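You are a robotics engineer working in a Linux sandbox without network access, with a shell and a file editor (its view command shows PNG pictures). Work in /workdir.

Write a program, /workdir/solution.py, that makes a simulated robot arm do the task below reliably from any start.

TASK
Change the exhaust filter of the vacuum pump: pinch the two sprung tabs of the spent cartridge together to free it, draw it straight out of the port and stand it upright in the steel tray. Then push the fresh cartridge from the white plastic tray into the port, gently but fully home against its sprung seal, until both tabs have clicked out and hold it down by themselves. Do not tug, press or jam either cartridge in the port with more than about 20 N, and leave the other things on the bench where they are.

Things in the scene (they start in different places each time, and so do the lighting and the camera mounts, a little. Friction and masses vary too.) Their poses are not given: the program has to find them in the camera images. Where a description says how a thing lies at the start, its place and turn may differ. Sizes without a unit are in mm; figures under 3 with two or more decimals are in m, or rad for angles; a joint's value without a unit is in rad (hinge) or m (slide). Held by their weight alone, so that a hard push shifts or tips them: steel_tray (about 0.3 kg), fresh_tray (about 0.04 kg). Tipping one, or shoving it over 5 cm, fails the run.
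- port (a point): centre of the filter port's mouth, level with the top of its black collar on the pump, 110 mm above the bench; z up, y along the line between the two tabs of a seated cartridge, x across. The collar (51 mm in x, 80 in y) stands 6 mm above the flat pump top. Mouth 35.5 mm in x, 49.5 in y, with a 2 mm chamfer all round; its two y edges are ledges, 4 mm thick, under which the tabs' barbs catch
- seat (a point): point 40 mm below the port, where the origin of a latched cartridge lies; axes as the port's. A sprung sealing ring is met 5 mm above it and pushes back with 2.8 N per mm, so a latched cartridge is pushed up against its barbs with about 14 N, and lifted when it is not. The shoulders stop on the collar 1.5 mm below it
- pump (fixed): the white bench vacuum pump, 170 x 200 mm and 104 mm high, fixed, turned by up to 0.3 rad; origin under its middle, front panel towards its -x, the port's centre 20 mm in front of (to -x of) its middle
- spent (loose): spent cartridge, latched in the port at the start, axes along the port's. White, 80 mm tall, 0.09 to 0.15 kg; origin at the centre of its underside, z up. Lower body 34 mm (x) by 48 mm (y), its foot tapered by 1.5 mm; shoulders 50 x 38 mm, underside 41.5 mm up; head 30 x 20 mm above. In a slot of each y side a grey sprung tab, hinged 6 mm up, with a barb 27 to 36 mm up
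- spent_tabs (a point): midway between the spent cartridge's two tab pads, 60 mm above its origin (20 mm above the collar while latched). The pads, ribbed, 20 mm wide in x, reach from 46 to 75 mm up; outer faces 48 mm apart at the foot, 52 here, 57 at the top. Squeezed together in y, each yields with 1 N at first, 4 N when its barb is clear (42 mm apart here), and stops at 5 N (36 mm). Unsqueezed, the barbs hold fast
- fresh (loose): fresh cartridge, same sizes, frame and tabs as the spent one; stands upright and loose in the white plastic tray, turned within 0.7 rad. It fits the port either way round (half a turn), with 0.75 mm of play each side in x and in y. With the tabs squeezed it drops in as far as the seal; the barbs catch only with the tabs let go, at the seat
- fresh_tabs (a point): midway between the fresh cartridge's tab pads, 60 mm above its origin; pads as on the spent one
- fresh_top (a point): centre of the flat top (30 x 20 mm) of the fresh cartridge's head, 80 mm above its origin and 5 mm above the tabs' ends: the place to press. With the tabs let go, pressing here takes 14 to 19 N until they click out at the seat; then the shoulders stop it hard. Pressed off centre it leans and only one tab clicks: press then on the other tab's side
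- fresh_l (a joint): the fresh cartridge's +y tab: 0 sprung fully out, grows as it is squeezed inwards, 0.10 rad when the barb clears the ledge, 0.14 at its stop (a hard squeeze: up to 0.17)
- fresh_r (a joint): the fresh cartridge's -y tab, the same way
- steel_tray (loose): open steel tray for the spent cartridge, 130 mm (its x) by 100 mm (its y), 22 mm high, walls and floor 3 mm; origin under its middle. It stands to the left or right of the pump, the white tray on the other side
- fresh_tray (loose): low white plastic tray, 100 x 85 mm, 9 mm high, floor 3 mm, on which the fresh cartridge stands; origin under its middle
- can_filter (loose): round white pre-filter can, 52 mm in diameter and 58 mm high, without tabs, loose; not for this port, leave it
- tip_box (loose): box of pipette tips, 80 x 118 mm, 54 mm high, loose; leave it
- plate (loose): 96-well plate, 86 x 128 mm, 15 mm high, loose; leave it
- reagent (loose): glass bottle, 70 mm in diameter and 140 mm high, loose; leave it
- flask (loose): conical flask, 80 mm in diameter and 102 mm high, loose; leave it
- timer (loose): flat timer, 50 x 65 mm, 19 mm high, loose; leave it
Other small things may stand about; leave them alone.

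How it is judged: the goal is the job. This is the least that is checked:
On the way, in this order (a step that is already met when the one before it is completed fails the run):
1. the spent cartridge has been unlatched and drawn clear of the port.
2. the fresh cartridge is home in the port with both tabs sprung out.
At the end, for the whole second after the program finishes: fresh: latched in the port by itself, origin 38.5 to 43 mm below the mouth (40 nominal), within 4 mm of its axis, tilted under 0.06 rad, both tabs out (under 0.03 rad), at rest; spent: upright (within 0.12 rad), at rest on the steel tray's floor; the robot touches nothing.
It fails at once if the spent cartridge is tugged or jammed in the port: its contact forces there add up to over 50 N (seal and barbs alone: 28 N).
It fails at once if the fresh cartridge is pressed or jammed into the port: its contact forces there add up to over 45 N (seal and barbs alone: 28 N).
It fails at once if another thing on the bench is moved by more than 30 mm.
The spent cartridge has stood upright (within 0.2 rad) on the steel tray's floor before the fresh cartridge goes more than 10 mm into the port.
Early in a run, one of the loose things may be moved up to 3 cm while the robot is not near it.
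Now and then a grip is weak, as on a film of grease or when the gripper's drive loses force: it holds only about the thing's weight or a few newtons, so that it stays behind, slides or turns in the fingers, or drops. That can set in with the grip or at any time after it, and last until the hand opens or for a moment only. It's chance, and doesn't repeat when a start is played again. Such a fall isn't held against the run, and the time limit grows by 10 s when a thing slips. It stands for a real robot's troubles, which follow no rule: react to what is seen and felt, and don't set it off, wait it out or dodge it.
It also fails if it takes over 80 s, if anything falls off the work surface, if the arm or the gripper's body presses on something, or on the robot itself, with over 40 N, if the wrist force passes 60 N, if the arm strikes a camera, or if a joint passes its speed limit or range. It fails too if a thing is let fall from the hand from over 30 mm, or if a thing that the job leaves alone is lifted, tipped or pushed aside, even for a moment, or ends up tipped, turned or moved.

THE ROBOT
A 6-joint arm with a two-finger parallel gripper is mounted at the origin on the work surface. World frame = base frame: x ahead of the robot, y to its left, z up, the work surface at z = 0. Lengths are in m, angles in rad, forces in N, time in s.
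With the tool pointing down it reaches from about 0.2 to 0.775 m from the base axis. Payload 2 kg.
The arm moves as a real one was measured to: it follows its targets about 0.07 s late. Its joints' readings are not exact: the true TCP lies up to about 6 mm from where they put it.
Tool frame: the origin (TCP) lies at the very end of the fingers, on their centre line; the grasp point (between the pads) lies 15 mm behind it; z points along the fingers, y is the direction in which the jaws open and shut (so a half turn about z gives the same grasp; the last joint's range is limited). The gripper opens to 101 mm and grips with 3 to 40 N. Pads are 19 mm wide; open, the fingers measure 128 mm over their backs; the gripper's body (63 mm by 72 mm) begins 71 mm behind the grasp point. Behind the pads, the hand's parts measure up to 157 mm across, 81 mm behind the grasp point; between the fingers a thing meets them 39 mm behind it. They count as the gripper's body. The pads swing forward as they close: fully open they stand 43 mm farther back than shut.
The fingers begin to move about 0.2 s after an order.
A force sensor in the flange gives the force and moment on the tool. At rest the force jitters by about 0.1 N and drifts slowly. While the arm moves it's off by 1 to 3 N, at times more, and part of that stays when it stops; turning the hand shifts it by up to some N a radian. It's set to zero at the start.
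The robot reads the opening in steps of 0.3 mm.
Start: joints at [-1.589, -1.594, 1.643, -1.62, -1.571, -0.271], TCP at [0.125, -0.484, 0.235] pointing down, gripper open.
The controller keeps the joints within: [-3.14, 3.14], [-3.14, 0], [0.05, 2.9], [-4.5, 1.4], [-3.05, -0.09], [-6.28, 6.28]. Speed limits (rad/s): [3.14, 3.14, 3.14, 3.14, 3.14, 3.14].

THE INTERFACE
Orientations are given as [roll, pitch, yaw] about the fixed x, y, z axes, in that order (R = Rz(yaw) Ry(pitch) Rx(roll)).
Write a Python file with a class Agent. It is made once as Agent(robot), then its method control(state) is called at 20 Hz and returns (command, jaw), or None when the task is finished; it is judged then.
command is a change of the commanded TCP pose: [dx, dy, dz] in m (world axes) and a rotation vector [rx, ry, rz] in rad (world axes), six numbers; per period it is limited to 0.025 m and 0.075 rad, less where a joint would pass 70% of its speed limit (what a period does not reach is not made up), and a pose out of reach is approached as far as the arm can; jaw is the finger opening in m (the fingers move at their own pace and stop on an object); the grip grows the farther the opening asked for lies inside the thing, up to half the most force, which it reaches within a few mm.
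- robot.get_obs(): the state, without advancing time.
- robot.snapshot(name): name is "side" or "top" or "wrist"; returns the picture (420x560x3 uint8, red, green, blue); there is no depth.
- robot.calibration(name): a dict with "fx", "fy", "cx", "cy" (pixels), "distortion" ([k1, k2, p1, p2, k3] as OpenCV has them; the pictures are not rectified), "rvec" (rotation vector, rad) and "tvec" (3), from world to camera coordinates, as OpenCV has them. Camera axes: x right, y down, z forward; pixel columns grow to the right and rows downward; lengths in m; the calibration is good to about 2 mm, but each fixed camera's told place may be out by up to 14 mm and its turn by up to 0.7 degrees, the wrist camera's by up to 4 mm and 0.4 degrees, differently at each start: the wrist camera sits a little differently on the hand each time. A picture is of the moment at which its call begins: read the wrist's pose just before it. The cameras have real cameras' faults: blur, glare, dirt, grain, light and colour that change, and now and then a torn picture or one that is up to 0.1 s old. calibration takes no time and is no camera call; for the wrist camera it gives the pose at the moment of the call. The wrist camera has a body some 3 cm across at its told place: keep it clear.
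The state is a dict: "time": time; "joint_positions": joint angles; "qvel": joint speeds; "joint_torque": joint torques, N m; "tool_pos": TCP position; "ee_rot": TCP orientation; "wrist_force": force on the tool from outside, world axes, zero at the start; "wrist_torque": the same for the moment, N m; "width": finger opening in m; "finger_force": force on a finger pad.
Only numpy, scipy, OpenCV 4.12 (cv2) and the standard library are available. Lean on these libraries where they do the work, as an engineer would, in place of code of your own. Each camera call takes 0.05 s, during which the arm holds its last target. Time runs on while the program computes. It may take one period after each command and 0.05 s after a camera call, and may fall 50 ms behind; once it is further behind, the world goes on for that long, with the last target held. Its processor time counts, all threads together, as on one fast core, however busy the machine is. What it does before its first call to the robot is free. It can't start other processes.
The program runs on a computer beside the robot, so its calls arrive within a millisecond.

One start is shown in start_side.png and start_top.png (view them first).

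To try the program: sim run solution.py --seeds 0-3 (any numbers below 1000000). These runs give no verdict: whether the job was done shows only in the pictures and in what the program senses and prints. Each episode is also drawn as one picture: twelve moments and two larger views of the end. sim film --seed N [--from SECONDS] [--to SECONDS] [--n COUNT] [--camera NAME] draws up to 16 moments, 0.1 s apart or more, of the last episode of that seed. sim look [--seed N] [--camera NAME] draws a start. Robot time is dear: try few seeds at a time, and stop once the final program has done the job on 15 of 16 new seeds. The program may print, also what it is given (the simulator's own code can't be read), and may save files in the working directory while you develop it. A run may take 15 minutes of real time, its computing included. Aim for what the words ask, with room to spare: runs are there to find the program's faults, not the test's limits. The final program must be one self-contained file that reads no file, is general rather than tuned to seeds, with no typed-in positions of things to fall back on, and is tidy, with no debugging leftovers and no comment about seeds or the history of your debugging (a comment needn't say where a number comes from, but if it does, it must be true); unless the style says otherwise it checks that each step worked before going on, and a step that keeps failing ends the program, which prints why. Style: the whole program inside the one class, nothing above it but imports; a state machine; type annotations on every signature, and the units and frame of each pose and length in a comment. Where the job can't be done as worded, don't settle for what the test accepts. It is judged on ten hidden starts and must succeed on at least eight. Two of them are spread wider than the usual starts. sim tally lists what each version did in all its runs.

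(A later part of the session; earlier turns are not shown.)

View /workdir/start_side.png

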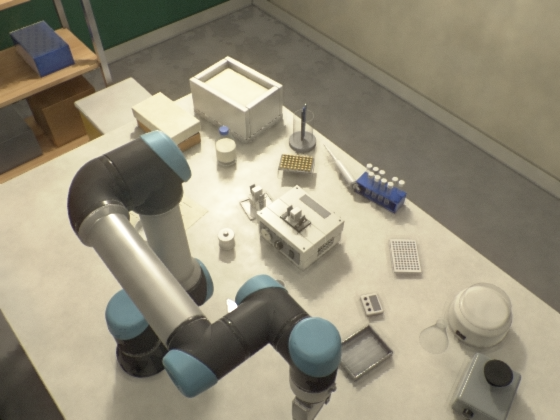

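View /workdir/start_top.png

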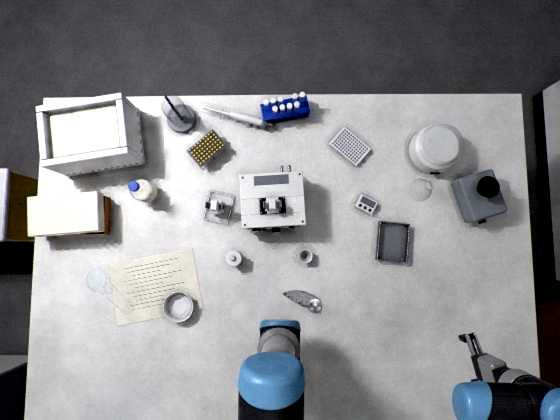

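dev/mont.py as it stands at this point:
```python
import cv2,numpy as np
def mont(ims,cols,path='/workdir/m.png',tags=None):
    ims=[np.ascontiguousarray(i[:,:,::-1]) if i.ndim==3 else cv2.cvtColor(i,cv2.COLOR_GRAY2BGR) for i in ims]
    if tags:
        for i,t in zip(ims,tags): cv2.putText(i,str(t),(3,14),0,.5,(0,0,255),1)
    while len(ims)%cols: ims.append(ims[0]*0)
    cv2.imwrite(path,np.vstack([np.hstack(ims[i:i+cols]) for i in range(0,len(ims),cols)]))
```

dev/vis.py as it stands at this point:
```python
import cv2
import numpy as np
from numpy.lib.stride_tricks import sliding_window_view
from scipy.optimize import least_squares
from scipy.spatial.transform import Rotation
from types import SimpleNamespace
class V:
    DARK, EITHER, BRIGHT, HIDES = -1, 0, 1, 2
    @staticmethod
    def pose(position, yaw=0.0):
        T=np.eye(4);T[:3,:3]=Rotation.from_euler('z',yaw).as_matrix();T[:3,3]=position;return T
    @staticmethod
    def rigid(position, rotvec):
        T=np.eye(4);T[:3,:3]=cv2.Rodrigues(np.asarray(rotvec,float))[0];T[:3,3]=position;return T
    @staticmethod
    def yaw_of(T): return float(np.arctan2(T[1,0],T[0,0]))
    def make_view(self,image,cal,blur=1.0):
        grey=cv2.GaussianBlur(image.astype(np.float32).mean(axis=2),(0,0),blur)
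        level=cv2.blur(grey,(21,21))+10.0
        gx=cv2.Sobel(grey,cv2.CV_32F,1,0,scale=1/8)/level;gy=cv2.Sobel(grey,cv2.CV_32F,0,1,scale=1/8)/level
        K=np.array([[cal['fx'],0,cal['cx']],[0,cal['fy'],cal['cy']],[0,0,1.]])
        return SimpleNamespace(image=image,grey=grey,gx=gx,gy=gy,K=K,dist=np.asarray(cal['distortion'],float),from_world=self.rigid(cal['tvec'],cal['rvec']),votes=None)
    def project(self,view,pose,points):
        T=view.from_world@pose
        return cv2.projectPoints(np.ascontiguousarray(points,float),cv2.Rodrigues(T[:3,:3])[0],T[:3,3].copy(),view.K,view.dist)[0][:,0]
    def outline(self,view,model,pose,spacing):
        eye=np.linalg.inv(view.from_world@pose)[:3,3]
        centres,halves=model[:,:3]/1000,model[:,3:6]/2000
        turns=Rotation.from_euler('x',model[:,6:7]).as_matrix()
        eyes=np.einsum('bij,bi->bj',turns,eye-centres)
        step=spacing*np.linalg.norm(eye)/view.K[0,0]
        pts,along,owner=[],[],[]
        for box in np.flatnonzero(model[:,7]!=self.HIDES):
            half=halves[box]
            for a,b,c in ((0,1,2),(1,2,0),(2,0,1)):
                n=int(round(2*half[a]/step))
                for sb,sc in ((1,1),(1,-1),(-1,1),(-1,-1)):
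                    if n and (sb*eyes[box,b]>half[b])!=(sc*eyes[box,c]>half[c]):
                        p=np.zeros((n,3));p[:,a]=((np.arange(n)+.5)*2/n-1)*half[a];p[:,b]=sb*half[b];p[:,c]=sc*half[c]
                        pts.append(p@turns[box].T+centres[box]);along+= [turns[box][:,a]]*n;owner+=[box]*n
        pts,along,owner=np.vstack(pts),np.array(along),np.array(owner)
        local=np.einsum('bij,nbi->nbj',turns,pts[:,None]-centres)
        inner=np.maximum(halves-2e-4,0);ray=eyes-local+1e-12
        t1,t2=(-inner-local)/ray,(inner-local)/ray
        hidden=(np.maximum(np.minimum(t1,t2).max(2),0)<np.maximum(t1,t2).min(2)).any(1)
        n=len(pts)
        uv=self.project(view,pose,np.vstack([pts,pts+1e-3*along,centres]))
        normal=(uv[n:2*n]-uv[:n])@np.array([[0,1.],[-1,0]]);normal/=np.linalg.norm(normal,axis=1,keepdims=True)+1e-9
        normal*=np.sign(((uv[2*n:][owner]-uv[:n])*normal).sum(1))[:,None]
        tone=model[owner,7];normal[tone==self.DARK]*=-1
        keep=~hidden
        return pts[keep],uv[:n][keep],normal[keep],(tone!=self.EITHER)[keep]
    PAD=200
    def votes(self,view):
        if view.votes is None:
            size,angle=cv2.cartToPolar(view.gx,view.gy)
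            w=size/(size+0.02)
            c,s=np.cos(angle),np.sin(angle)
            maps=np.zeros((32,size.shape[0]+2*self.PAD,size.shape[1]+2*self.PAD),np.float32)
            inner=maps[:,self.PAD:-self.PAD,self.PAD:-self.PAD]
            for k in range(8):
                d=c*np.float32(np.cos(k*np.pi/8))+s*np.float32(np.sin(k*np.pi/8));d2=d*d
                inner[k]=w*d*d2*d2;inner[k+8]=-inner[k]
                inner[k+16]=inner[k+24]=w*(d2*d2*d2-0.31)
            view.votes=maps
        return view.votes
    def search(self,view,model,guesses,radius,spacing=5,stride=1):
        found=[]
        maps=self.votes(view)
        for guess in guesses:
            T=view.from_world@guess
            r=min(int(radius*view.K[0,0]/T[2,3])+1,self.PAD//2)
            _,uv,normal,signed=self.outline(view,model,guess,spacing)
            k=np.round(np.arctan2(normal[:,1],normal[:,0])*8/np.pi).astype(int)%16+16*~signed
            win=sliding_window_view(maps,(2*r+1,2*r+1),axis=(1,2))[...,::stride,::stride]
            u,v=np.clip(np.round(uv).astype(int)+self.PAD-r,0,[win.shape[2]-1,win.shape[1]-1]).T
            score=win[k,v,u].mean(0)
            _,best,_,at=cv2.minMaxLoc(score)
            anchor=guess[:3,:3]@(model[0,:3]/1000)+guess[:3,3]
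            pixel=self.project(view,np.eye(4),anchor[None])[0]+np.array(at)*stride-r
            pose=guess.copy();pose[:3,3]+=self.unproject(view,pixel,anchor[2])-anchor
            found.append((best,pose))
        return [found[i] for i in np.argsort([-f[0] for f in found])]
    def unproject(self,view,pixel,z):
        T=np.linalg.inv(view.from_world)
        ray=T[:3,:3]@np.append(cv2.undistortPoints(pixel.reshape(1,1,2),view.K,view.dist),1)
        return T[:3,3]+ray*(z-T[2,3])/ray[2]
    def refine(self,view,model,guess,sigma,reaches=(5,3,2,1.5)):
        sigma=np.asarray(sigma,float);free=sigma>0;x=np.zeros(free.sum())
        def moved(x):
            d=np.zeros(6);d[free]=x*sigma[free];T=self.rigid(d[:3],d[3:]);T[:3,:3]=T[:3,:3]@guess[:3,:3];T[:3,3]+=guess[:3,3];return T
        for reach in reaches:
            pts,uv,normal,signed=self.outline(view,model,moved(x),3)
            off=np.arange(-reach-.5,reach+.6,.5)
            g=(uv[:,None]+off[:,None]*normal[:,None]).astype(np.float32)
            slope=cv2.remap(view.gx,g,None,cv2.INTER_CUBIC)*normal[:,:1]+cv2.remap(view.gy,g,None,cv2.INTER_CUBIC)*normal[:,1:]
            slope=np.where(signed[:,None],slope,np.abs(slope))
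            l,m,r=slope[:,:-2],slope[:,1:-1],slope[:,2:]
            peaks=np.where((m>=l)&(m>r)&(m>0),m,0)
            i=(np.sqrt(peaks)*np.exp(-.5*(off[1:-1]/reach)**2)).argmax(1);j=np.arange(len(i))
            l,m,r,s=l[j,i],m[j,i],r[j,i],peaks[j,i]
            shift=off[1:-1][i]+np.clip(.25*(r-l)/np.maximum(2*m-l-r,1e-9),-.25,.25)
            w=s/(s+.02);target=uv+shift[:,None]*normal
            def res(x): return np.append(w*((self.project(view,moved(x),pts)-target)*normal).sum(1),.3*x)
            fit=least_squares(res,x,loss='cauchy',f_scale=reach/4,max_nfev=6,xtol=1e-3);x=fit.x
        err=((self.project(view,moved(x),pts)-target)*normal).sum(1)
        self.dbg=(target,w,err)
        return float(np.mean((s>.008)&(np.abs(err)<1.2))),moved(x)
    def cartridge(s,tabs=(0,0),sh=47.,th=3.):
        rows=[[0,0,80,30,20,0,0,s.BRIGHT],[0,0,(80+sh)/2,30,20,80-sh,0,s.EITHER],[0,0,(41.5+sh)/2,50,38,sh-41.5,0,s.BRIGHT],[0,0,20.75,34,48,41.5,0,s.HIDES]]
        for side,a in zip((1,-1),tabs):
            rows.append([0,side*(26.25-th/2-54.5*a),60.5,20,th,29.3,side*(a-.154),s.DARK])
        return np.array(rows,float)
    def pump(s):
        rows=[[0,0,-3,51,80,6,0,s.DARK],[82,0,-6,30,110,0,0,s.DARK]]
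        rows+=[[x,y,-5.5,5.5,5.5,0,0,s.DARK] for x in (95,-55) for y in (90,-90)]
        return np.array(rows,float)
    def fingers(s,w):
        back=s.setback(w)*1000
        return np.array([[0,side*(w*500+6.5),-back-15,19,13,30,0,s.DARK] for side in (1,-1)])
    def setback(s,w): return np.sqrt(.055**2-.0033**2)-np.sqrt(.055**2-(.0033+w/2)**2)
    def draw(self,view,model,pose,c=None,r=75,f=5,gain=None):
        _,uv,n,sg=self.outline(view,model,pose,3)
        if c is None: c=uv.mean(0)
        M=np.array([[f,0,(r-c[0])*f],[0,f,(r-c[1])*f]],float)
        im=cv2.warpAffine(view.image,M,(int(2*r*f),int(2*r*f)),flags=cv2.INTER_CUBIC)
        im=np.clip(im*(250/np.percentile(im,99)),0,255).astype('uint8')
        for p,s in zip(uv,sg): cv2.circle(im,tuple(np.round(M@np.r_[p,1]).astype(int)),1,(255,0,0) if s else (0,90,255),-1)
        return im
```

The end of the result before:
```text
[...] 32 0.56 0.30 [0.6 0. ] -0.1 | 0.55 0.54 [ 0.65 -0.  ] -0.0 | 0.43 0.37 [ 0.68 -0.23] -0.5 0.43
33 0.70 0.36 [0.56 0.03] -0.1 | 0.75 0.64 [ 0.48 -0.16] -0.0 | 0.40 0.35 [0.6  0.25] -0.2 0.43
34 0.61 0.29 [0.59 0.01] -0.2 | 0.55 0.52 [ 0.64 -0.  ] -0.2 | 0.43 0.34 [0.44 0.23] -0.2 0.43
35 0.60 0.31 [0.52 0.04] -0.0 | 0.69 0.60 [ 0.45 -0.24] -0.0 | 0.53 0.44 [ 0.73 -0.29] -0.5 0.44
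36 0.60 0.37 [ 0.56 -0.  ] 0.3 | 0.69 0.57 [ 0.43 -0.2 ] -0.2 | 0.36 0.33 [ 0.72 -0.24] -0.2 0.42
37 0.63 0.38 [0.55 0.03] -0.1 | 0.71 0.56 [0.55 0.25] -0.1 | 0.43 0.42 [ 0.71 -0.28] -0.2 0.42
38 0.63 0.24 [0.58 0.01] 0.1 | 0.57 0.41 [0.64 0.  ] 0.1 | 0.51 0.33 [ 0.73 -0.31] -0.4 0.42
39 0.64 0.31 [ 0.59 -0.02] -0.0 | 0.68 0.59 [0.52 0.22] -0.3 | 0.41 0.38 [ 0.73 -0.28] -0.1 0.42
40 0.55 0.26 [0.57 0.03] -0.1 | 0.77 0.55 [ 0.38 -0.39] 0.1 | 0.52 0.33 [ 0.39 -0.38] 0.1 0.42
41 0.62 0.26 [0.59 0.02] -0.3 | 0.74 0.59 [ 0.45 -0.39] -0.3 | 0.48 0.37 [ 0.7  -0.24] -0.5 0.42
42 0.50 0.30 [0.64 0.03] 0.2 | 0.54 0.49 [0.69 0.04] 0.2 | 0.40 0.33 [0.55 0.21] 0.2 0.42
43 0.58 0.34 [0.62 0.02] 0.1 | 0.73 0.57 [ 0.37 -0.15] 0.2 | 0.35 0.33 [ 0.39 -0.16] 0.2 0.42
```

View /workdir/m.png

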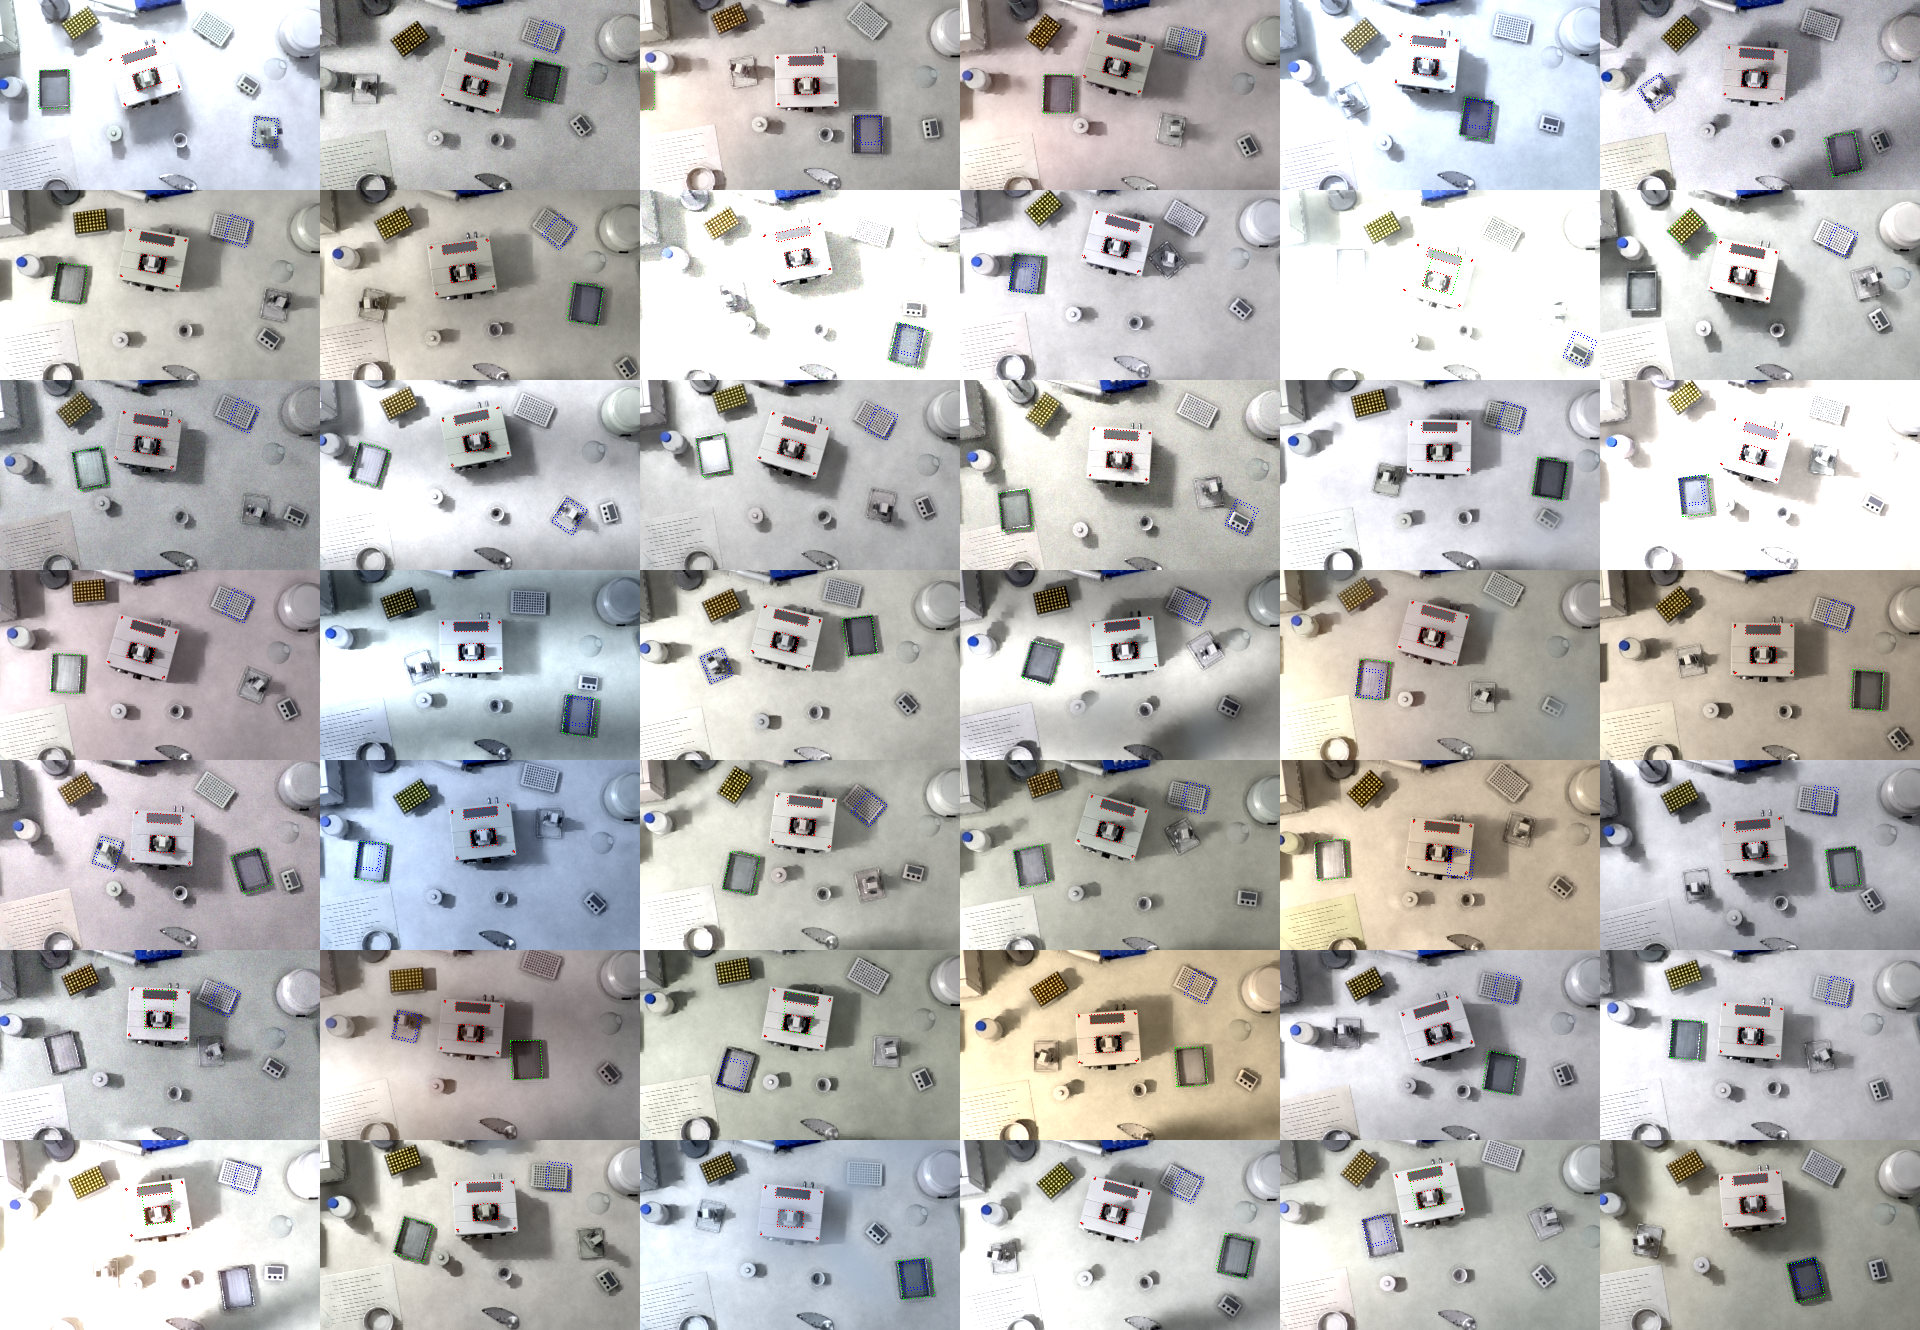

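```bash
cd /workdir; cat > solution.py <<'E'
from collections.abc import Generator, Iterable, Sequence
from types import SimpleNamespace
from typing import Any

import cv2
import numpy as np
from numpy.lib.stride_tricks import sliding_window_view
from scipy.optimize import least_squares
from scipy.spatial.transform import Rotation


class Agent:
    Steps = Generator[np.ndarray, None, Any]
    Match = tuple[float, np.ndarray]
    PERIOD = 0.05
    DARK, EITHER, BRIGHT, HIDES = -1, 0, 1, 2
    MARGIN = 200
    JAW_CLEAR = 0.067
    JAW_GRIP = 0.028
    GRASP_HEIGHT = 0.048
    TRAVEL_Z = 0.19
    DOWN = np.diag([1.0, -1.0, -1.0, 1.0])

    def __init__(self, robot: Any) -> None:
        self.robot = robot
        self.state = "survey"
        self.steps = self.survey()
        self.target = None
        self.jaw = 0.101
        self.force_zero = np.zeros(3)
        self.camera_shift = np.zeros(3)
        self.tries = {}

    def control(self, state: dict) -> tuple[np.ndarray, float] | None:
        self.obs = state
        if self.target is None:
            self.target = self.tool()
        while True:
            try:
                return next(self.steps), self.jaw
            except StopIteration as end:
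                self.state = end.value
                self.note('state',self.state)
                if self.state == "done":
                    return None
                self.steps = getattr(self, self.state)()
            except RuntimeError as reason:
                print(f"Stopped in state '{self.state}': {reason}")
                return None

    def note(self,*a): pass

    # states
    def survey(self):
        view = self.look("top")
        self.port = self.scan(view, self.pump_model(), (0.5, 0, 0.11), (3, 3), 0.16, np.arange(-0.6, 0.61, 0.1))[0][1]
        self.note('port0',self.port)
        shifts=[self.finger_shift(self.look())]
        self.jaw = self.JAW_CLEAR
        sides = []
        for side in (-1, 1):
            centre = self.port[:3, 3] * [1, 1, 0] + [-0.09, side * 0.29, 0]
            yield from self.move(self.rigid(centre + [-0.14, 0, 0.33], [0, -0.43, 0]) @ self.DOWN)
            view = self.look()
            shifts.append(self.finger_shift(view))
            trays = self.scan(view, self.steel_model(), centre, (3, 3), 0.13, np.arange(-0.6, 0.61, 0.1))
            carts = self.scan(view, self.cartridge_model(), centre, (4, 4), 0.1, np.arange(-1.0, 1.01, 0.2))
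            self.note('side',trays[0],trays[1],carts[0],carts[1])
            sides.append((trays[0], carts[0]))
        self.camera_shift = np.median(shifts, axis=0)
        self.note('shifts',np.array(shifts)*1000)
        if sides[0][0][0] + sides[1][1][0] < sides[1][0][0] + sides[0][1][0]:
            sides.reverse()
        self.tray, self.fresh = sides[0][0][1], sides[1][1][1]
        return "find_port"

    def find_port(self):
        for height in (0.10, 0.06):
            yield from self.move(self.over(self.port, height))
            view = self.look()
            model = self.pump_model()
            guess = self.search(view, model, self.turned(self.port, np.arange(-0.1, 0.11, 0.04)), 0.035)[0][1]
            quality, self.port = self.refine(view, model, guess, (0.01, 0.01, 0.005, 0.01, 0.01, 0.1))
            self.note('port',quality,self.port)
            self.port = self.level(self.port)
        return "pinch_spent"

    def pinch_spent(self):
        seat = self.port @ self.pose((0, 0, -0.04))
        self.note('tabs',self.tab_angles(self.look(),seat))
        yield from self.pinch(seat)
        self.note('held',self.measure_held(),self.obs['width'],self.obs['finger_force'])
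        return "draw_spent"

    def draw_spent(self):
        ok = yield from self.slide(0.05, 0.03, 12)
        if not ok: raise RuntimeError("stuck")
        yield from self.settle()
        self.note('held',self.measure_held(),self.obs['width'],self.obs['finger_force'])
        return "stand_spent"

    def stand_spent(self):
        yield from self.move(self.over(self.tray, self.target[2,3]-self.tray[2,3]), 0.25)
        view=self.look()
        model=self.steel_model()
        s,guess = self.search(view, model, self.turned(self.tray, np.arange(-0.3, 0.31, 0.06)), 0.045)[0]
        q,self.tray=self.refine(view,model,guess,(0.01,0.01,0.003,0,0,0.1))
        self.note('tray',s,q,self.tray)
        self.note('held',self.measure_held())
        floor=self.tray@self.pose((0,0,0.003)); floor[2,3]=0.003+self.port[2,3]-0.11
        yield from self.move(self.pose((0,0,0.012))@floor@np.linalg.inv(self.held),0.2)
        yield from self.tare()
        ok=yield from self.slide(-0.025,0.012,3)
        self.note('floor',ok,self.tool()@self.held)
        place=self.level(self.tool()@self.held)
        yield from self.work_jaw(self.JAW_CLEAR)
        yield from self.move(self.over(place,0.10))
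        self.note('stands',self.find_upright(self.look(),place,0.02,0.3))
        yield from self.move(self.over(place,self.TRAVEL_Z))
        return "pick_fresh"

    def pick_fresh(self):
        yield from self.move(self.over(self.fresh,self.TRAVEL_Z))
        self.fresh[2,3]=0.003+self.port[2,3]-0.11
        q,self.fresh=self.find_upright(self.look(),self.fresh,0.05,0.4)
        self.note('fresh',q,self.fresh)
        yield from self.move(self.over(self.fresh,0.09))
        q,self.fresh=self.find_upright(self.look(),self.fresh,0.01,0.1)
        self.note('fresh',q,self.fresh)
        yield from self.pinch(self.fresh)
        self.note('held',self.measure_held(),self.obs['width'],self.obs['finger_force'])
        yield from self.move(self.pose((0,0,self.port[2,3]+0.015-self.fresh[2,3]))@self.target,0.2)
        self.note('held',self.measure_held())
        return "insert_fresh"

    def insert_fresh(self):
        yield from self.move(self.over(self.port,0.015+self.GRASP_HEIGHT),0.25)
        self.note('held',self.measure_held())
        goal=self.over(self.port,0.005+self.GRASP_HEIGHT)
        goal[:3,3]=self.port[:3,3]+[0,0,0.005]-goal[:3,:3]@self.held[:3,3]
        yield from self.move(goal)
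        yield from self.tare()
        ok=yield from self.slide(-0.045,0.015,7)
        depth=self.port[2,3]-(self.tool()@self.held)[2,3]
        self.note('depth',ok,depth)
        yield from self.settle()
        self.note('held',self.measure_held())
        if depth<0.03: raise RuntimeError("jam")
        yield from self.work_jaw(self.JAW_CLEAR)
        return "press_fresh"

    def press_fresh(self):
        seat = self.port @ self.pose((0, 0, -0.04))
        yield from self.move(self.over(self.port,0.06))
        self.note('tabs',self.tab_angles(self.look(),self.pose((0,0,0.005))@seat))
        self.jaw=0.0
        yield from self.wait(1.0)
        yield from self.move(self.over(self.port,0.05))
        yield from self.tare()
        for _ in range(120):
            push=self.force()[2]
            if push>19.5 or self.target[2,3]<self.port[2,3]+0.035: break
            yield self.command(self.pose((0,0,-np.clip((21-push)*3e-5,5e-5,4e-4)))@self.target)
        yield from self.wait(0.4)
        self.note('pressed',self.force(),self.tool()[2,3]-self.port[2,3])
        self.note('tabs',self.tab_angles(self.look(),seat))
        yield from self.slide(0.006,0.005,40)
        yield from self.move(self.over(self.port,0.07))
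        self.note('tabs',self.tab_angles(self.look(),seat))
        return "done"

    # manipulation
    def pinch(self, cartridge):
        lowered = self.setback(self.JAW_CLEAR) - self.setback(0.037)
        yield from self.move(self.over(cartridge, self.GRASP_HEIGHT - lowered), 0.12)
        yield from self.tare()
        yield from self.work_jaw(self.JAW_GRIP)
        self.held = np.linalg.inv(self.tool()) @ cartridge

    def work_jaw(self, opening):
        level = self.target[2, 3] + self.setback(self.obs["width"])
        if opening > self.jaw:
            self.jaw = max(self.jaw, self.obs["width"] - 0.003)
        rest = 0
        while rest < 7:
            rest += self.jaw == opening
            self.jaw = float(np.clip(opening, self.jaw - 0.0018, self.jaw + 0.0018))
            goal = self.pose(self.give()) @ self.target
            goal[2, 3] = level - self.setback(self.obs["width"])
            yield self.command(goal)

    def give(self):
        side = self.force() * [1, 1, 0]
        size = np.linalg.norm(side)
        return side / (size + 1e-9) * np.clip((size - 1.5) * 4e-5, 0, 3e-4)

    def slide(self, rise, speed, limit):
        goal = self.target[2, 3] + rise
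        step = 0.0
        while abs(goal - self.target[2, 3]) > 1e-6:
            if -np.sign(rise) * self.force()[2] > limit:
                yield self.command(self.pose((0,0,self.tool()[2,3]-self.target[2,3]))@self.target)
                return False
            step = min(step + 3e-4, speed * self.PERIOD)
            yield self.command(self.pose(self.give() + [0, 0, np.clip(goal - self.target[2, 3], -step, step)]) @ self.target)
        return True

    def move(self, goal, speed=0.45):
        start = self.target
        shift = goal[:3, 3] - start[:3, 3]
        turn = Rotation.from_matrix(goal[:3, :3] @ start[:3, :3].T).as_rotvec()
        length, angle = np.linalg.norm(shift), np.linalg.norm(turn)
        seconds = max(1.5 * length / speed, 1.5 * angle / 1.3, np.sqrt(6 * length / (4 * speed)), np.sqrt(6 * angle / 6), 0.1)
        count = int(np.ceil(seconds / self.PERIOD))
        for u in np.arange(1, count + 1) / count:
            part = u * u * (3 - 2 * u)
            pose = self.rigid((0, 0, 0), part * turn) @ start
            pose[:3, 3] = start[:3, 3] + part * shift
            yield self.command(pose)
        yield from self.settle()

    def settle(self):
        yield from self.wait(0.25)

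    def wait(self, seconds):
        for _ in range(round(seconds / self.PERIOD)):
            yield np.zeros(6)

    def tare(self):
        readings = []
        for _ in range(3):
            yield np.zeros(6)
            readings.append(self.obs["wrist_force"])
        self.force_zero = np.mean(readings, axis=0)

    def command(self, pose):
        turn = Rotation.from_matrix(pose[:3, :3] @ self.target[:3, :3].T).as_rotvec()
        shift = pose[:3, 3] - self.target[:3, 3]
        self.target = pose
        return np.concatenate([shift, turn])

    def force(self):
        return np.asarray(self.obs["wrist_force"]) - self.force_zero

    def tool(self):
        return self.rigid(self.obs["tool_pos"], Rotation.from_euler("xyz", self.obs["ee_rot"]).as_rotvec())

    # geometry
    def pose(self, position, yaw=0.0):
        return self.rigid(position, (0, 0, yaw))

    @staticmethod
    def rigid(position, rotvec):
        pose = np.eye(4)
        pose[:3, :3] = cv2.Rodrigues(np.asarray(rotvec, float))[0]
        pose[:3, 3] = position
        return pose

    def level(self, pose):
        return self.pose(pose[:3, 3], np.arctan2(pose[1, 0], pose[0, 0]))

    def over(self, pose, height):
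        return self.level(pose) @ self.pose((0, 0, height)) @ self.DOWN

    def turned(self, pose, yaws):
        return [pose @ self.pose((0, 0, 0), yaw) for yaw in yaws]

    @staticmethod
    def setback(width):
        return 0.0547 - np.sqrt(0.0548**2 - (0.0032 + min(width,0.101) / 2) ** 2)

    # models
    def cartridge_model(self, tabs=(0, 0), tab_tone=-1):
        rows = [[0, 0, 79.3, 29, 19, 0, 0, self.BRIGHT],
                [0, 0, 63.2, 29.5, 19, 32, 0, self.EITHER],
                [0, 0, 44.3, 49, 37.5, 5.6, 0, self.BRIGHT],
                [0, 0, 20.75, 34, 48, 41.5, 0, self.HIDES],
                [15, 0, 64.3, 0, 12, 16, 0, self.DARK]]
        for side, angle in zip((1, -1), tabs):
            rows.append([0, side * (24.75 - 54.5 * angle), 60.5, 20, 3, 29.3, side * (angle - 0.154), tab_tone])
        return np.array(rows, float)

    def pump_model(self):
        rows = [[0, 0, -3, 51, 80, 6, 0, self.DARK], [82, 0, -6, 30, 110, 0, 0, self.DARK]]
        rows += [[x, y, -5.5, 5.5, 5.5, 0, 0, self.DARK] for x in (95, -55) for y in (90, -90)]
        rows += [[0, 0, 4, 50, 38, 6, 0, self.HIDES], [0, 0, 24, 30, 56, 32, 0, self.HIDES]]
        return np.array(rows, float)

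    def steel_model(self):
        return np.array([[0, 0, 11, 130, 100, 22, 0, self.DARK]], float)

    def finger_model(self):
        width = self.obs["width"]
        return np.array([[0, side * (500 * width + 6.35), -1000 * self.setback(width) - 15.2, 18, 12.6, 30.4, 0, self.DARK] for side in (1, -1)])

    # perception
    def finger_shift(self, view):
        tool, model = self.tool(), self.finger_model()
        guess = self.search(view, model, [tool], 0.01)[0][1]
        q,pose = self.refine(view, model, guess, (0.004, 0.004, 0.004, 0, 0, 0))
        return (np.linalg.inv(tool) @ pose)[:3, 3]

    def find_upright(self, view, guess, radius, turn):
        model = self.cartridge_model()
        score, pose = self.search(view, model, self.turned(guess, np.arange(-turn, turn + 0.01, 0.1)), radius)[0]
        self.note('score',score)
        return self.refine(view, model, pose, (0.01, 0.01, 0.003, 0, 0, 0.1))

    def measure_held(self):
        view=self.look()
        model=self.cartridge_model((0.14,0.14),self.HIDES)
        model=np.vstack([model,[[0,s*25,70,19,13,36,0,self.HIDES] for s in (1,-1)]])
        tool=self.tool()
        score,pose=self.search(view,model,[tool@self.held],0.006)[0]
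        q,pose=self.refine(view,model,pose,(0.004,0.004,0.004,0.01,0.01,0.02))
        self.held=np.linalg.inv(tool)@pose
        return score,q,self.DOWN@self.held,pose

    def tab_angles(self, view, pose):
        model=self.cartridge_model(tab_tone=self.HIDES)
        score,pose=self.search(view,model,[pose],0.005)[0]
        q,pose=self.refine(view,model,pose,(0.003,0.003,0.003,0.01,0.01,0.02))
        out=[]
        angles=np.arange(-0.02,0.15,0.01)
        for tab in (-2,-1):
            sc=[]
            for a in angles:
                m=self.cartridge_model((a,a),self.HIDES);m[:,7]=self.HIDES;m[tab,7]=self.EITHER
                sc.append(self.search(view,m,[pose],0,2)[0][0])
            out+=[angles[np.argmax(sc)],max(sc)]
        return out,q,pose

    def look(self, camera="wrist"):
        cal = self.robot.calibration(camera)
        image = np.median([self.robot.snapshot(camera) for _ in range(3)], axis=0)
        return self.make_view(image,cal,camera)

    def make_view(self,image,cal,camera):
        from_world = self.rigid(cal["tvec"], cal["rvec"])
        if camera == "wrist":
            from_world = from_world @ self.pose(self.tool()[:3, :3] @ self.camera_shift)
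        grey = cv2.GaussianBlur(image.mean(axis=2).astype(np.float32), (0, 0), 0.9)
        level = 8 * (cv2.blur(grey, (21, 21)) + 10.0)
        return SimpleNamespace(image=image,
            gx=cv2.Sobel(grey, cv2.CV_32F, 1, 0) / level, gy=cv2.Sobel(grey, cv2.CV_32F, 0, 1) / level,
            matrix=np.array([[cal["fx"], 0, cal["cx"]], [0, cal["fy"], cal["cy"]], [0, 0, 1.0]]),
            distortion=np.asarray(cal["distortion"], float), from_world=from_world, votes=None)

    def scan(self, view, model, centre, tiles, size, yaws):
        found = []
        for index in np.ndindex(*tiles):
            place = centre + np.append((index - (np.array(tiles) - 1) / 2) * size, 0)
            found += self.search(view, model, self.turned(self.pose(place), yaws), 0.55 * size)[:1]
        found=self.ranked(found)[:5]
        out=[]
        for s,p in found:
            p=self.refine(view,model,p,(0.01,0.01,0,0,0,0.1),(4,2))[1]
            out+=self.search(view,model,[p],0)
        return self.ranked(out)

    @staticmethod
    def ranked(matches):
        return [matches[i] for i in np.argsort([-score for score, _ in matches])]

E
python3 - <<'E'
s=open('/workdir/dev/vis.py').read()
a=s.index('    def project(');b=s.index('    def cartridge(')
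body=s[a:b].replace('view.K','view.matrix').replace('view.dist','view.distortion').replace('    PAD=200\n','').replace('self.PAD','self.MARGIN').replace('        self.dbg=(target,w,err)\n','')
open('/workdir/solution.py','a').write(body)
E
cat > dev/logged.py <<'E'
import sys,pickle,time,os
sys.path.insert(0,'/workdir')
import numpy as np
import solution
from scipy.spatial.transform import Rotation
def fmt(a):
    if isinstance(a,np.ndarray) and a.shape==(4,4):
        return '['+' '.join(f'{x:.1f}' for x in a[:3,3]*1000)+' | '+' '.join(f'{x:.3f}' for x in Rotation.from_matrix(a[:3,:3]).as_euler('xyz'))+']'
    if isinstance(a,np.ndarray): return '('+' '.join(f'{x:.2f}' for x in a.ravel())+')'
    if isinstance(a,(tuple,list)): return ' '.join(fmt(x) for x in a)
    if isinstance(a,(float,np.floating)): return f'{a:.4f}' if abs(a)<.1 else f'{a:.2f}'
    return str(a)
class Agent(solution.Agent):
    def __init__(s,robot):
        super().__init__(robot);s.L=dict(views=[],trace=[],notes=[],fits=[])
    def note(s,*a):
        print(f"{s.obs['time']:.1f}",fmt(a));s.L['notes'].append((s.obs['time'],a))
    def make_view(s,image,cal,camera):
        v=super().make_view(image,cal,camera);v.idx=len(s.L['views'])
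        s.L['views'].append((s.state,s.obs,cal,image.astype('uint8'),camera,s.camera_shift.copy()));return v
    def refine(s,view,model,*a,**k):
        r=super().refine(view,model,*a,**k);s.L['fits'].append((view.idx,model,r));return r
    def control(s,st):
        try: r=super().control(st)
        except Exception:
            import traceback;traceback.print_exc(file=sys.stdout);r=None
        s.L['trace'].append((s.state,st,s.target,s.jaw,s.force_zero))
        if r is None or st['time']>79.5 and not hasattr(s,'dumped'):
            s.dumped=1
            n=f'/workdir/data/r{int(time.time()*10)%10**7}.pkl';pickle.dump(s.L,open(n,'wb'));print('log',n)
        return r
E
sim run dev/logged.py --seeds 1
```

```text
seed 1: stopped at 8.96 s: the force at the wrist passed 60 N (8.96 s, 0.95 s of it while the program computed)
  peaks (forces smoothed over 0.04 s; joint_speed as a share of its limit): {'wrist_N': 62.93, 'joint_speed': 0.7}
  printed:
    0.0 port0 [567.8 40.0 110.0 | 0.000 0.000 0.268]
    2.4 side 0.36 [384.9 -375.8 0.0 | 0.000 0.000 -0.120] 0.31 [413.1 -379.6 0.0 | 0.000 0.000 -0.114] 0.43 [403.5 -379.6 -0.0 | 0.000 0.000 0.070] 0.21 [571.3 -62.2 -0.0 | 0.000 0.000 0.110]
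    5.1 side 0.54 [564.4 332.8 0.0 | 0.000 0.000 0.024] 0.33 [545.2 332.3 0.0 | 0.000 0.000 0.027] 0.24 [524.6 400.1 -0.0 | 0.000 0.000 0.107] 0.19 [588.5 401.2 -0.0 | 0.000 0.000 0.051]
    5.1 shifts (-3.12 -3.98 -2.73 -2.99 -4.12 -3.00 -3.02 -4.14 -3.00)
    5.1 state find_port
    7.1 port 0.85 [579.2 21.2 103.7 | 0.004 0.016 0.290]
    8.0 port 0.83 [578.9 20.9 103.7 | 0.009 0.011 0.289]
    8.0 state pinch_spent
    8.0 tabs 0.0300 0.35 -0.0100 0.38 0.92 [578.2 21.1 63.2 | 0.008 0.018 0.289]
seed 1 drawn, picture: /workdir/pics/film_3_1.png
1 run
```

```bash
cd /workdir; python3 - <<'E'
s=open('solution.py').read()
s=s.replace("""centre = self.port[:3, 3] * [1, 1, 0] + [-0.09, side * 0.29, 0]
            yield from self.move(self.rigid(centre + [-0.14, 0, 0.33], [0, -0.43, 0]) @ self.DOWN)""","""centre = np.array([0.49, self.port[1, 3] + side * 0.29, 0])
            yield from self.move(self.rigid(centre + [-0.045, 0, 0.33], [0, -0.25, 0]) @ self.DOWN)""")
s=s.replace("""    def move(self, goal, speed=0.45):
        start = self.target
""","""    def move(self, goal, speed=0.45):
        for _ in range(3):
            yield from self.glide(goal, speed)
            yield from self.settle()
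            miss = np.linalg.inv(goal) @ self.tool()
            if np.linalg.norm(miss[:3, 3]) < 0.001 and Rotation.from_matrix(miss[:3, :3]).magnitude() < 0.005:
                return
            self.note('miss',miss)
            self.target = self.tool()
        raise RuntimeError("the arm does not reach its goal")

    def glide(self, goal, speed=0.45):
        start = self.target
        before = self.force()
""")
s=s.replace("""            yield self.command(pose)
        yield from self.settle()
""","""            yield self.command(pose)
            if np.linalg.norm(self.force() - before) > 20:
                yield self.command(self.tool())
                raise RuntimeError("bumped")
""")
open('solution.py','w').write(s)
s=open('dev/logged.py').read()
s=s.replace("s.L=dict(","s.n=f'/workdir/data/r{int(time.time()*10)%10**7}.pkl';print('log',s.n);s.last=None;s.L=dict(")
s=s[:s.index("        if r is None or")]+"""        if r is None or s.state!=s.last:
            s.last=s.state
            with open(s.n,'ab') as f: pickle.dump(s.L,f)
            s.L={k:[] for k in s.L}
        return r
"""
s=s.replace("v.idx=len(s.L['views'])","s.nv=getattr(s,'nv',-1)+1;v.idx=s.nv")
open('dev/logged.py','w').write(s)
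E
cat > dev/rd.py <<'E'
import sys,pickle,glob,os;sys.path[:0]=['/workdir','/workdir/dev']
from mont import *
import solution,vis
from logged import fmt
from scipy.spatial.transform import Rotation
np.set_printoptions(precision=2,suppress=True,linewidth=200)
def load(n):
    L={}
    with open(n,'rb') as f:
        while True:
            try: d=pickle.load(f)
            except EOFError: return L
            for k in d: L.setdefault(k,[]).extend(d[k])
def logs(): return sorted(glob.glob('/workdir/data/r*.pkl'),key=os.path.getmtime)
A=solution.Agent(None)
def view(L,i):
    state,A.obs,cal,im,cam,A.camera_shift=L['views'][i];v=A.make_view(im,cal,cam);v.image=im;return v
def draw(v,m,P,size=400,r=None):
    uv=A.outline(v,m,P,3)[1];r=r or max(60,np.ptp(uv,axis=0).max()*.62)
    return cv2.resize(vis.V.draw(A,v,m,P,c=(uv.min(0)+uv.max(0))/2,r=r,f=size/2/r),(size,size))
def fits(L,cols=5,states=None):
    last={}
    for i,m,(q,P) in L['fits']:
        if L['views'][i][0]!='survey' and (not states or L['views'][i][0] in states): last[i]=(m,q,P)
    mont([draw(view(L,i),m,P) for i,(m,q,P) in last.items()],cols,tags=[f'{i} {L["views"][i][0]} {q:.2f}' for i,(m,q,P) in last.items()])
def trace(L,t0,t1,step=1):
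    for s,o,T,j,z in L['trace'][::step]:
        if t0<=o['time']<=t1: print(f"{o['time']:.2f} {s[:8]} z{o['tool_pos'][2]*1000:.2f} tgt",T[:3,3]*1000,'F',o['wrist_force']-z,f"jaw {j*1000:.1f} w {o['width']*1000:.1f} ff {o['finger_force']:.1f}")
E
sim run dev/logged.py --seeds 1
```

```text
seed 1: ran (47.33 s, 1.93 s of it while the program computed)
  peaks (forces smoothed over 0.04 s; joint_speed as a share of its limit): {'wrist_N': 22.03, 'joint_speed': 0.4}
  printed:
    log /workdir/data/r2138170.pkl
    0.0 port0 [567.8 40.0 110.0 | 0.000 0.000 0.268]
    2.3 side 0.34 [387.9 -378.1 0.0 | 0.000 0.000 -0.119] 0.26 [416.8 -382.0 0.0 | 0.000 0.000 -0.116] 0.44 [403.4 -381.5 -0.0 | 0.000 0.000 0.048] 0.23 [364.0 -110.1 -0.0 | 0.000 0.000 -0.749]
    5.0 side 0.44 [563.8 333.5 0.0 | 0.000 0.000 0.032] 0.39 [573.9 333.5 0.0 | 0.000 0.000 0.021] 0.21 [547.6 400.6 -0.0 | 0.000 0.000 0.035] 0.20 [609.4 402.6 -0.0 | 0.000 0.000 0.024]
    5.0 shifts (-3.12 -3.97 -2.75 -3.06 -4.13 -3.04 -3.04 -4.13 -3.04)
    5.0 state find_port
    6.9 port 0.84 [579.5 21.1 103.6 | 0.004 0.016 0.289]
    7.8 port 0.85 [579.3 20.9 103.7 | 0.004 0.015 0.289]
    7.8 state pinch_spent
    7.8 tabs 0.0000 0.35 0.0000 0.38 0.97 [578.9 20.9 62.9 | 0.003 0.009 0.288]
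    10.9 held 0.54 0.92 [-0.7 0.8 -40.7 | 0.015 0.037 0.002] [578.3 21.5 70.9 | 0.015 0.038 0.292] 0.0367 20.12
    10.9 state draw_spent
    13.2 held 0.55 0.92 [-2.0 1.0 -42.5 | 0.017 0.038 -0.003] [577.0 21.3 119.2 | 0.017 0.038 0.286] 0.0367 20.03
    13.2 state stand_spent
    15.6 tray 0.65 0.72 [596.1 330.9 -10.2 | 0.000 0.000 0.042]
    15.6 held 0.52 0.86 [-2.3 1.2 -42.8 | 0.016 0.041 -0.022] [561.4 334.6 118.8 | 0.016 0.041 0.010]
    18.5 floor False [596.3 331.0 -3.6 | 0.000 -0.001 0.042]
    20.5 score 0.37
    20.5 stands 0.65 [598.1 331.4 -3.1 | 0.000 0.000 0.071]
    21.5 state pick_fresh
    24.3 score 0.37
    24.3 fresh 0.64 [403.9 -383.6 -2.6 | 0.000 0.000 0.078]
    25.4 score 0.34
    25.4 fresh 0.65 [403.6 -383.9 -4.0 | 0.000 0.000 0.083]
    28.3 held 0.44 0.81 [-1.6 1.0 -45.9 | 0.006 0.035 -0.027] [401.8 -383.0 -1.5 | 0.007 0.036 0.056] 0.0345 19.91
    29.7 held 0.48 0.82 [-2.1 1.0 -46.6 | 0.006 0.035 -0.034] [401.4 -383.0 120.5 | 0.007 0.035 0.049]
    29.7 state insert_fresh
    32.8 held 0.53 0.88 [-2.2 0.4 -46.2 | 0.008 0.034 0.001] [576.9 20.7 120.3 | 0.008 0.035 0.290]
    36.6 depth False 0.0379
    36.9 held 0.59 0.92 [-1.3 0.4 -44.6 | 0.006 0.038 0.001] [579.1 20.9 68.0 | 0.006 0.038 0.290]
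    38.5 state press_fresh
    39.2 tabs 0.14 0.35 0.0500 0.37 0.92 [579.1 21.0 66.0 | 0.004 0.008 0.289]
    43.8 pressed (-8.90 -0.06 20.30) 0.0407
    43.8 tabs 0.0100 0.36 0.0000 0.39 0.74 [578.8 21.0 63.1 | 0.008 0.036 0.286]
    45.8 tabs 0.0000 0.38 0.0000 0.40 0.85 [578.6 21.1 60.3 | 0.003 0.011 0.288]
    45.8 state done
seed 1 drawn, picture: /workdir/pics/film_4_1.png
1 run
```

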